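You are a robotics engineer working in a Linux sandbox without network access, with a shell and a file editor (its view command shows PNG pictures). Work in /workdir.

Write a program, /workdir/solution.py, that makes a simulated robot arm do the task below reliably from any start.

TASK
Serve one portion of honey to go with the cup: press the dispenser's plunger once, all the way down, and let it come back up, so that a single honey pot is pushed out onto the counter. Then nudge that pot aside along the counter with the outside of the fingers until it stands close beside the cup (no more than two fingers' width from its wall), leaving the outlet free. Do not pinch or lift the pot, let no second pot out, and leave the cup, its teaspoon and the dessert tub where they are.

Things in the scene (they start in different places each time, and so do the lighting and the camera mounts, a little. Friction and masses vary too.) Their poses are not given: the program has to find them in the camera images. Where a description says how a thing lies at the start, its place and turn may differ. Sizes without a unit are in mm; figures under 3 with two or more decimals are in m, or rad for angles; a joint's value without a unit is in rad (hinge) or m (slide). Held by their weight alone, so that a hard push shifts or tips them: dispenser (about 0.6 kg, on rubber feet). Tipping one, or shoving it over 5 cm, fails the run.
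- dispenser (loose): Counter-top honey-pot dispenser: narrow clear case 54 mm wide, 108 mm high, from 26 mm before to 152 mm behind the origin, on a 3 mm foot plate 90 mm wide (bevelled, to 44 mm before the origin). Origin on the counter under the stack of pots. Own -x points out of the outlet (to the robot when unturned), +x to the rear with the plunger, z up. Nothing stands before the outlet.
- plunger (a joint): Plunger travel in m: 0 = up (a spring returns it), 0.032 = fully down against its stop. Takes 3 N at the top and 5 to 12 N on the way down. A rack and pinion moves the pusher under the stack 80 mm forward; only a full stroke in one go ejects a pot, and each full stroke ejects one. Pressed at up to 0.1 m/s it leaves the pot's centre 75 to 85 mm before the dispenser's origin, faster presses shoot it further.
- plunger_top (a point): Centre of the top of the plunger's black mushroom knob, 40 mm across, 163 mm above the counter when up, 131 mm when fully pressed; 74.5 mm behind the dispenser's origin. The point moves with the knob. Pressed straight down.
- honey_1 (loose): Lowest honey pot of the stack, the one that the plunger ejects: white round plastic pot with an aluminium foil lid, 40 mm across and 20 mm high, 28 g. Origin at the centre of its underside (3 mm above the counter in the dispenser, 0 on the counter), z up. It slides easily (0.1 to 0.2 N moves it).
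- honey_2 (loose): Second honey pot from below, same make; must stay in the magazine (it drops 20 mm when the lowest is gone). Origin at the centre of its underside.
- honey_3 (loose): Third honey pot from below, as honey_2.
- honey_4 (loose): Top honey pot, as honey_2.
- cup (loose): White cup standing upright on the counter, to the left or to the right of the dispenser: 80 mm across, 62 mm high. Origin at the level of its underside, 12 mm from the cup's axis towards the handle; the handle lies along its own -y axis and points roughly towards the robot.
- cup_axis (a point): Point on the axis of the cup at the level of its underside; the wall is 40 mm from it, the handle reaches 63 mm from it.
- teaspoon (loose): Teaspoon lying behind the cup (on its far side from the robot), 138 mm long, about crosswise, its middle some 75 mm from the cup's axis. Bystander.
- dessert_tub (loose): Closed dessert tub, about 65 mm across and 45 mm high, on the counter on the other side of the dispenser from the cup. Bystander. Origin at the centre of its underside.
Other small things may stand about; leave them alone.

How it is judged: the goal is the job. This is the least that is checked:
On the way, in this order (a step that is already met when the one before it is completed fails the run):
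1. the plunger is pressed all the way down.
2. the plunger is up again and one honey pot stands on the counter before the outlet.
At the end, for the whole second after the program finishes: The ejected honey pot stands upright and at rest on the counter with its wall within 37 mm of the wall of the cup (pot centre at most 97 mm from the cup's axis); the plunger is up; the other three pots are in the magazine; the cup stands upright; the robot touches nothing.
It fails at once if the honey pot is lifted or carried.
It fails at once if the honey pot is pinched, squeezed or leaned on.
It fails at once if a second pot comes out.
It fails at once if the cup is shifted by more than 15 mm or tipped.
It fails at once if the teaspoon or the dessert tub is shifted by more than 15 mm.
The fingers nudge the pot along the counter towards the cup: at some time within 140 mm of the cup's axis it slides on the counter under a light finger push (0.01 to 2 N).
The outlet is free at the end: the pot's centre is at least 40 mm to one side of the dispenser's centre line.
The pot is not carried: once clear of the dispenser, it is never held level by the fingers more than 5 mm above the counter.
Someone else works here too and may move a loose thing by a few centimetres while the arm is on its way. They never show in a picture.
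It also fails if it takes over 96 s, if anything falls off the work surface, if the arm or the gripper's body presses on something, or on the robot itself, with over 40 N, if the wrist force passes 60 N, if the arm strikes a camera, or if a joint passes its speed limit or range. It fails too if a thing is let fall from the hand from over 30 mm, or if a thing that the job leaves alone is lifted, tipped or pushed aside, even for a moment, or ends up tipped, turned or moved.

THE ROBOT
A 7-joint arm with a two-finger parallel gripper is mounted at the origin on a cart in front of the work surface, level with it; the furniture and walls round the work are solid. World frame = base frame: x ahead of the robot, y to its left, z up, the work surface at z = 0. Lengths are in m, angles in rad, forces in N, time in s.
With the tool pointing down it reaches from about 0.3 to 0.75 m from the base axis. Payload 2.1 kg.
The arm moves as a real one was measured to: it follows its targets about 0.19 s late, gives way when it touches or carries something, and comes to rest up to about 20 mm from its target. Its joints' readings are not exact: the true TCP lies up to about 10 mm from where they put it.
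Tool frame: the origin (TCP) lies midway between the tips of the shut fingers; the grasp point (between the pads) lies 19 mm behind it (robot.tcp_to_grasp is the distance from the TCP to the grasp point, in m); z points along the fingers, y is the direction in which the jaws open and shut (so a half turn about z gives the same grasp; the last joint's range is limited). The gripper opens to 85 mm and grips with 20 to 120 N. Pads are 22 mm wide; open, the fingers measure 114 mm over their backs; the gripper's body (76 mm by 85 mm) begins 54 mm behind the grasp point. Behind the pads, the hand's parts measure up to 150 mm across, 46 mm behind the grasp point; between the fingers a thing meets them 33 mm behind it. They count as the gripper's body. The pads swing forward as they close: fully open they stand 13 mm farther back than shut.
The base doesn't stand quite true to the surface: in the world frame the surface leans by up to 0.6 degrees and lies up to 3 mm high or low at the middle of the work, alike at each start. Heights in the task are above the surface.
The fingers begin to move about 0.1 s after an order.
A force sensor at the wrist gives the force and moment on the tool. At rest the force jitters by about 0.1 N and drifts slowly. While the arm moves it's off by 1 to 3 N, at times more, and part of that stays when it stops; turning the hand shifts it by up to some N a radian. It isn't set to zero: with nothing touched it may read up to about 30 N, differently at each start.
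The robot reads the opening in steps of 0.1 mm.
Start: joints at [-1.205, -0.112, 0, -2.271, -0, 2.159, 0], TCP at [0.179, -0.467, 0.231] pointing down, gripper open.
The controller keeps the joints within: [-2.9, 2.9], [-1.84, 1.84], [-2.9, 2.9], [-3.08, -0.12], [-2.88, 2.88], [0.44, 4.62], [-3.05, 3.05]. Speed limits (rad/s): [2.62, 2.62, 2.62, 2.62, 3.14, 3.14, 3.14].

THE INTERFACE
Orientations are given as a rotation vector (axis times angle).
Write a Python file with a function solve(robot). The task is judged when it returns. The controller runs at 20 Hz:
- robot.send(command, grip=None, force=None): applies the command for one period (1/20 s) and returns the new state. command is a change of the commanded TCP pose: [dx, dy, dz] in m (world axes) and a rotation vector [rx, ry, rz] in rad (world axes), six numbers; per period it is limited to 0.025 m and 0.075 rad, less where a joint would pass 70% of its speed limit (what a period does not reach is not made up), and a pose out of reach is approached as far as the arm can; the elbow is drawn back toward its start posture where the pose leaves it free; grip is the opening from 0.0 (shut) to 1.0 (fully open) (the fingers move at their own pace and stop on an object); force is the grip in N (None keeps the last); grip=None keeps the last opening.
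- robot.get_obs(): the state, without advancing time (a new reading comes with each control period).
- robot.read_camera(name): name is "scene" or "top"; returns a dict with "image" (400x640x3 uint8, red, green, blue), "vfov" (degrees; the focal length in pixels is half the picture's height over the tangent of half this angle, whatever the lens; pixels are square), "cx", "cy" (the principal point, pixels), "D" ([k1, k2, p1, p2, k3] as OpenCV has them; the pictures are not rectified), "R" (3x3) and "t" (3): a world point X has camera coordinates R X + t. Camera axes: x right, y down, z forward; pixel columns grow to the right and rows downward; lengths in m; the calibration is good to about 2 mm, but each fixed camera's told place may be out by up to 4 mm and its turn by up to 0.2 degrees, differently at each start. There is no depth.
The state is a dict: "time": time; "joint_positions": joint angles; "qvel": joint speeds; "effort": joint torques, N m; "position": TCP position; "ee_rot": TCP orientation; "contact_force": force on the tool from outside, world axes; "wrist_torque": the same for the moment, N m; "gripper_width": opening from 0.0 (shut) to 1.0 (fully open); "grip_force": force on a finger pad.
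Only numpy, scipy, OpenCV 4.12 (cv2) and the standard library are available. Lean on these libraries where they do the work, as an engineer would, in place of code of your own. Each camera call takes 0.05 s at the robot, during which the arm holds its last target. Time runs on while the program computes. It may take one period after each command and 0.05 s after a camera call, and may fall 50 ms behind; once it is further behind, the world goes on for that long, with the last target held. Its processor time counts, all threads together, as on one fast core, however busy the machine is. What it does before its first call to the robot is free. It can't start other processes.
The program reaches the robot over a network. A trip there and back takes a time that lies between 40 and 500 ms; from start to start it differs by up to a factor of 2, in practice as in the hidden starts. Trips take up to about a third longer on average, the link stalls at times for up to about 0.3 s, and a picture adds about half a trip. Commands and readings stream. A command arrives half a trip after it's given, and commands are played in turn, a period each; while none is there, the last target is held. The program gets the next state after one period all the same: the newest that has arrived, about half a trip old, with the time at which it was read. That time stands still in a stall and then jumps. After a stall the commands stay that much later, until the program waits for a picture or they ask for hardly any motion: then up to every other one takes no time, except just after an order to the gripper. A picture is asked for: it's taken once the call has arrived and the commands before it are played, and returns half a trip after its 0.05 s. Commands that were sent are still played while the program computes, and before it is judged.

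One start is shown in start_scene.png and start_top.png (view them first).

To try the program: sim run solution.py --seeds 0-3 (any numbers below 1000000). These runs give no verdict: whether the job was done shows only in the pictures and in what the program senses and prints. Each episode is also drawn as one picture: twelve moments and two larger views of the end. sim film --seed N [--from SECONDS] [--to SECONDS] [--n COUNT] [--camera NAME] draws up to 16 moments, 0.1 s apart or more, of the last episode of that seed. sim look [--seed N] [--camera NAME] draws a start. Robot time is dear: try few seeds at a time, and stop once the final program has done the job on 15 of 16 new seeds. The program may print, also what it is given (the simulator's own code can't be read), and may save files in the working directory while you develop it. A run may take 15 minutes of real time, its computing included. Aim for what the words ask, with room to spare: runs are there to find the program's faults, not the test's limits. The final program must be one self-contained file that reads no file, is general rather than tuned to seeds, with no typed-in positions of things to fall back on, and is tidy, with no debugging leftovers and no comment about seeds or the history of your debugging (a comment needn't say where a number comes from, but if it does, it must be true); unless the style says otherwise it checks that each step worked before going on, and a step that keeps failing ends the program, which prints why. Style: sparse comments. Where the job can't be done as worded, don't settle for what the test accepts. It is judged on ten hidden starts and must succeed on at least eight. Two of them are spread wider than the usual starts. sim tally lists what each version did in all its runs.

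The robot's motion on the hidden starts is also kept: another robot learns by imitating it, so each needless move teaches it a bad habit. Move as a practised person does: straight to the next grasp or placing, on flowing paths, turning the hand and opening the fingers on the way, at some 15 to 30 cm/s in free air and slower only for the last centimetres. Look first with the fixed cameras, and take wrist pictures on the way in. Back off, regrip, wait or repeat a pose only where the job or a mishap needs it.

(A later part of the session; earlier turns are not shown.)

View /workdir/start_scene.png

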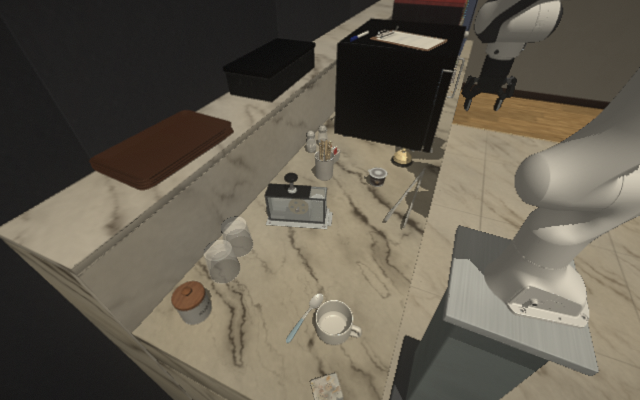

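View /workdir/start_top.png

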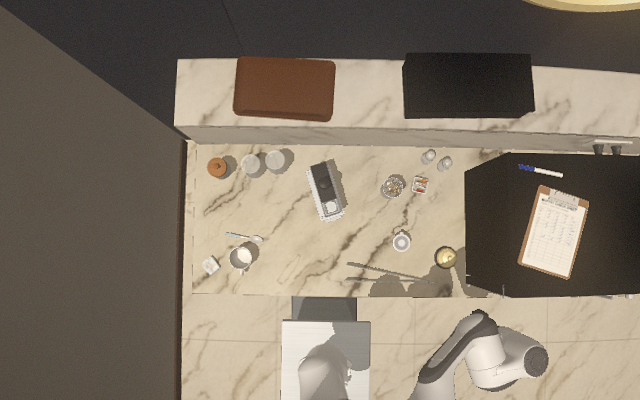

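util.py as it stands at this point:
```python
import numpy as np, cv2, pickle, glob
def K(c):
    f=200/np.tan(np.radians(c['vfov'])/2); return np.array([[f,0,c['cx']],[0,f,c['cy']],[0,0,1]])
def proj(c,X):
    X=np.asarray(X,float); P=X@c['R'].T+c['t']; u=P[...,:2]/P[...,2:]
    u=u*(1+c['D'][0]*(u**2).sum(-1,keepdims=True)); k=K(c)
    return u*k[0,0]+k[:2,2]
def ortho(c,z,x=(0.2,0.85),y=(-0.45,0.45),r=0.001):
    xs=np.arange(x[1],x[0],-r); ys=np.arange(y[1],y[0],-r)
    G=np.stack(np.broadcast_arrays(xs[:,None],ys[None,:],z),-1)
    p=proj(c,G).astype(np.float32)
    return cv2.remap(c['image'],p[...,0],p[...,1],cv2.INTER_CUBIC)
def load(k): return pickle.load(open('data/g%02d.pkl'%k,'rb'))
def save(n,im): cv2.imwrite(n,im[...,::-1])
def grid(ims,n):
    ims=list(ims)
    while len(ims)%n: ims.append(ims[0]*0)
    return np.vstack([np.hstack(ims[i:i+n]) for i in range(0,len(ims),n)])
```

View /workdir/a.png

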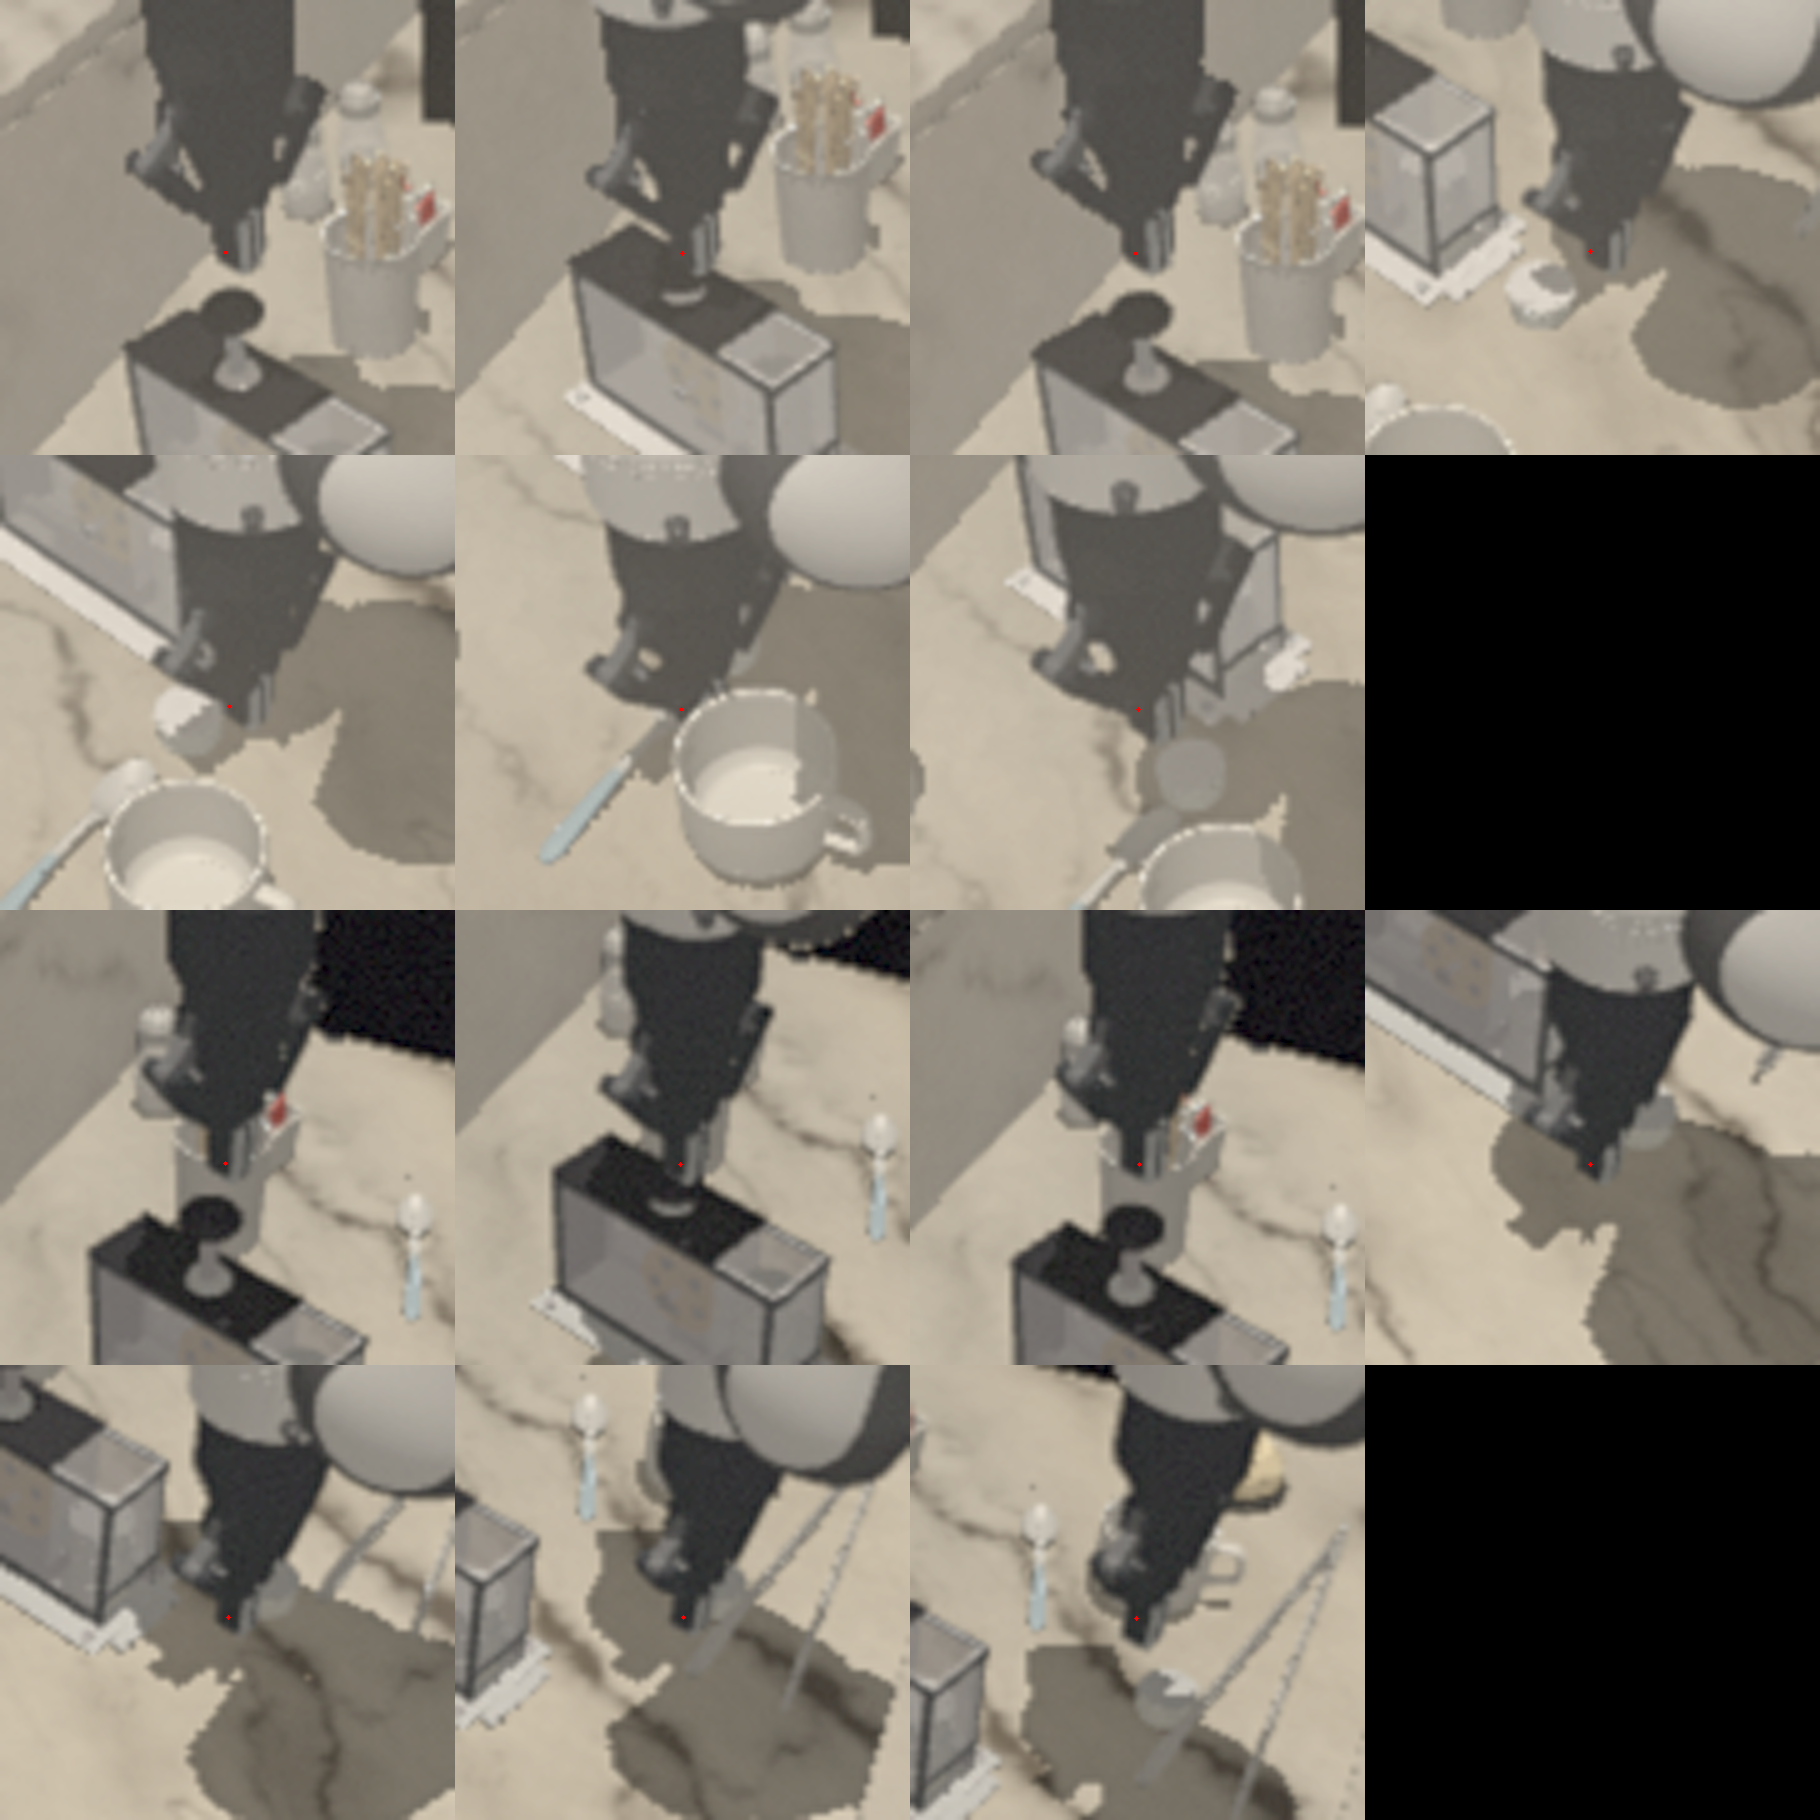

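```bash
cd /workdir; cat > kin.py <<'E'
import numpy as np
from scipy.spatial.transform import Rotation as Rot
LINKS = [(0, 0.333, 0), (0, 0, -1), (0, 0.316, 1), (0.0825, 0, 1), (-0.0825, 0.384, -1), (0, 0, 1), (0.088, 0, 1)]
def fk(q,L=0.107+0.1558):
    R,p=np.eye(3),np.zeros(3); ax=[];org=[]
    for (a,d,tw),t in zip(LINKS,q):
        p=p+a*R[:,0]; R=R@Rot.from_rotvec([tw*np.pi/2,0,0]).as_matrix()@Rot.from_rotvec([0,0,t]).as_matrix(); p=p+d*R[:,2]
        ax.append(R[:,2]);org.append(p)
    tip=p+L*R[:,2]; ax=np.array(ax)
    return tip,R,np.vstack([np.cross(ax,tip-np.array(org)).T,ax.T])
E
cat > t4.py <<'E'
from util import *; from kin import *
np.set_printoptions(suppress=True,linewidth=220,precision=3)
log,shots=pickle.load(open(f'data/e_556.pkl','rb'))
for i in (0,100,300):
    o=log[i][2]; p,R,J=fk(o['joint_positions']); print(R.T@(o['position']-p),(Rot.from_matrix(R).inv()*Rot.from_rotvec(o['ee_rot'])).as_rotvec())
print(fk([-1.205, -0.112, 0, -2.271, -0, 2.159, 0])[0])
for i in range(0,len(log),8): o=log[i][2]; print(i,o['joint_positions'],o['qvel'])
E
python3 t4.py
```

```text
[ 0.    -0.     0.018] [ 0.  0. -0.]
[-0.    -0.     0.018] [ 0. -0.  0.]
[-0.    -0.     0.018] [ 0. -0.  0.]
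[ 0.179 -0.467  0.249]
0 [-1.205 -0.104  0.    -2.27  -0.     2.159  0.   ] [-0.001 -0.     0.001  0.     0.     0.001 -0.   ]
8 [-1.205 -0.104  0.    -2.27  -0.     2.159 -0.   ] [ 0.    -0.     0.    -0.001 -0.     0.001 -0.   ]
16 [-1.201 -0.104  0.008 -2.271 -0.     2.159  0.   ] [ 0.063 -0.001  0.073 -0.024  0.     0.002  0.001]
24 [-1.135 -0.132  0.068 -2.317  0.004  2.159  0.02 ] [ 0.24  -0.154  0.2   -0.174  0.05   0.     0.119]
32 [-1.033 -0.187  0.148 -2.378  0.028  2.168  0.072] [ 0.276 -0.078  0.198 -0.101  0.084  0.039  0.11 ]
40 [-0.893 -0.194  0.247 -2.391  0.051  2.185  0.154] [ 0.411  0.004  0.278 -0.     0.024  0.067  0.26 ]
48 [-0.727 -0.127  0.349 -2.331  0.051  2.207  0.256] [ 0.375  0.337  0.185  0.342 -0.06   0.001  0.223]
56 [-0.572  0.049  0.394 -2.153 -0.023  2.207  0.351] [ 0.371  0.453  0.026  0.468 -0.208  0.001  0.183]
64 [-0.448  0.207  0.393 -1.977 -0.088  2.191  0.398] [ 0.274  0.328 -0.046  0.401 -0.104 -0.101  0.055]
72 [-0.36   0.287  0.349 -1.875 -0.102  2.163  0.402] [ 0.133  0.053 -0.132  0.075  0.001 -0.018  0.002]
80 [-0.258  0.29   0.24  -1.862 -0.096  2.162  0.402] [-0.     0.001 -0.     0.003 -0.     0.001 -0.   ]
88 [-0.258  0.29   0.24  -1.862 -0.096  2.162  0.402] [-0.001 -0.001 -0.001 -0.001  0.001 -0.002 -0.001]
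96 [-0.242  0.29   0.223 -1.86  -0.09   2.161  0.402] [ 0.079 -0.    -0.079  0.014  0.028 -0.011  0.002]
104 [-0.21   0.29   0.19  -1.855 -0.08   2.157  0.402] [ 0.065  0.    -0.068  0.001  0.019  0.    -0.   ]
112 [-0.189  0.29   0.168 -1.854 -0.073  2.157  0.402] [ 0.049 -0.001 -0.052  0.001  0.015  0.001 -0.001]
120 [-0.166  0.29   0.143 -1.854 -0.066  2.157  0.399] [ 0.049  0.004 -0.053 -0.     0.014 -0.    -0.009]
128 [-0.147  0.302  0.123 -1.855 -0.062  2.157  0.396] [ 0.041  0.045 -0.044 -0.007  0.01   0.002 -0.006]
136 [-0.132  0.317  0.107 -1.861 -0.058  2.166  0.394] [ 0.035  0.034 -0.039 -0.025  0.008  0.063 -0.005]
144 [-0.12   0.326  0.093 -1.869 -0.055  2.186  0.392] [ 0.029 -0.001 -0.031 -0.016  0.01   0.025 -0.006]
152 [-0.109  0.334  0.081 -1.881 -0.052  2.209  0.39 ] [ 0.027  0.038 -0.03  -0.027  0.006  0.064 -0.005]
160 [-0.1    0.35   0.071 -1.89  -0.049  2.233  0.388] [ 0.021  0.041 -0.025 -0.023  0.006  0.062 -0.003]
168 [-0.092  0.364  0.062 -1.898 -0.047  2.256  0.387] [ 0.017 -0.004 -0.017  0.001  0.002 -0.    -0.004]
176 [-0.085  0.364  0.055 -1.899 -0.044  2.258  0.385] [ 0.015 -0.001 -0.016 -0.003  0.006  0.013 -0.005]
184 [-0.08   0.364  0.05  -1.901 -0.043  2.263  0.384] [ 0.015  0.    -0.014 -0.006  0.005  0.028 -0.004]
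192 [-0.07   0.364  0.039 -1.904 -0.038  2.277  0.382] [ 0.002  0.    -0.001  0.    -0.001  0.    -0.   ]
200 [-0.07   0.363  0.039 -1.904 -0.037  2.277  0.381] [ 0.004 -0.006 -0.003  0.     0.007 -0.002 -0.005]
208 [-0.068  0.354  0.036 -1.898 -0.034  2.262  0.379] [ 0.007 -0.105 -0.002  0.114  0.011 -0.256 -0.005]
216 [-0.064  0.286  0.032 -1.851 -0.03   2.157  0.375] [ 0.001 -0.002 -0.    -0.001 -0.001 -0.     0.   ]
224 [-0.063  0.283  0.032 -1.864 -0.029  2.157  0.375] [ 0.008 -0.069 -0.002 -0.198  0.006 -0.002 -0.   ]
232 [-0.058  0.138  0.032 -2.117 -0.025  2.234  0.375] [ 0.015 -0.495 -0.002 -0.783  0.012  0.275 -0.001]
240 [-0.052 -0.036  0.032 -2.378 -0.021  2.319  0.375] [ 0.01  -0.367 -0.002 -0.521  0.011  0.155 -0.001]
248 [-0.049 -0.109  0.031 -2.488 -0.02   2.365  0.375] [ 0.002  0.015 -0.009 -0.11  -0.001  0.187  0.001]
256 [-0.049 -0.022  0.027 -2.533 -0.02   2.511  0.375] [ 0.001  0.407 -0.011 -0.057  0.001  0.46   0.   ]
264 [-0.049  0.134  0.023 -2.537 -0.02   2.666  0.375] [ 0.     0.341 -0.01   0.002  0.001  0.317  0.001]
272 [-0.049  0.193  0.021 -2.532 -0.02   2.714  0.375] [-0.001 -0.003 -0.001  0.017 -0.    -0.001 -0.001]
280 [-0.048  0.193  0.02  -2.529 -0.02   2.714  0.375] [ 0.002  0.001 -0.004 -0.001 -0.001 -0.    -0.   ]
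288 [-0.047  0.199  0.019 -2.527 -0.02   2.72   0.375] [ 0.006  0.082 -0.001  0.028  0.001  0.069  0.001]
296 [-0.045  0.242  0.018 -2.508 -0.02   2.742  0.375] [ 0.001  0.056 -0.002  0.034 -0.001  0.008 -0.001]
304 [-0.044  0.246  0.017 -2.505 -0.02   2.742  0.375] [ 0.001  0.002  0.    -0.003 -0.001  0.     0.001]
312 [-0.04   0.246  0.017 -2.503 -0.02   2.742  0.375] [ 0.036  0.002 -0.001  0.013  0.001  0.     0.001]
320 [-0.011  0.253  0.017 -2.489 -0.02   2.742  0.389] [ 0.141  0.051 -0.001  0.077 -0.     0.004  0.133]
328 [ 0.061  0.289  0.021 -2.438 -0.02   2.742  0.465] [ 0.053  0.045  0.004  0.06  -0.    -0.002  0.062]
336 [ 0.094  0.309  0.025 -2.405 -0.02   2.735  0.504] [ 0.104  0.062  0.013  0.097 -0.002 -0.034  0.111]
344 [ 0.11   0.322  0.026 -2.386 -0.02   2.729  0.519] [ 0.001 -0.    -0.     0.002  0.001 -0.001  0.   ]
352 [ 0.11   0.322  0.026 -2.386 -0.02   2.729  0.519] [ 0.003  0.003 -0.001  0.006 -0.    -0.009  0.003]
360 [ 0.138  0.335  0.026 -2.359 -0.02   2.715  0.549] [ 0.13   0.067 -0.002  0.126 -0.    -0.059  0.131]
368 [ 0.194  0.371  0.027 -2.295 -0.02   2.687  0.605] [ 0.13   0.103  0.009  0.179 -0.    -0.078  0.137]
376 [ 0.234  0.406  0.029 -2.235 -0.02   2.661  0.646] [ 0.085  0.083 -0.     0.138 -0.    -0.055  0.083]
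384 [ 0.248  0.424  0.029 -2.207 -0.02   2.651  0.66 ] [ 0.001  0.001  0.     0.     0.002 -0.001 -0.002]
392 [ 0.248  0.424  0.029 -2.206 -0.02   2.651  0.66 ] [ 0.    -0.     0.     0.007  0.001 -0.016  0.   ]
```

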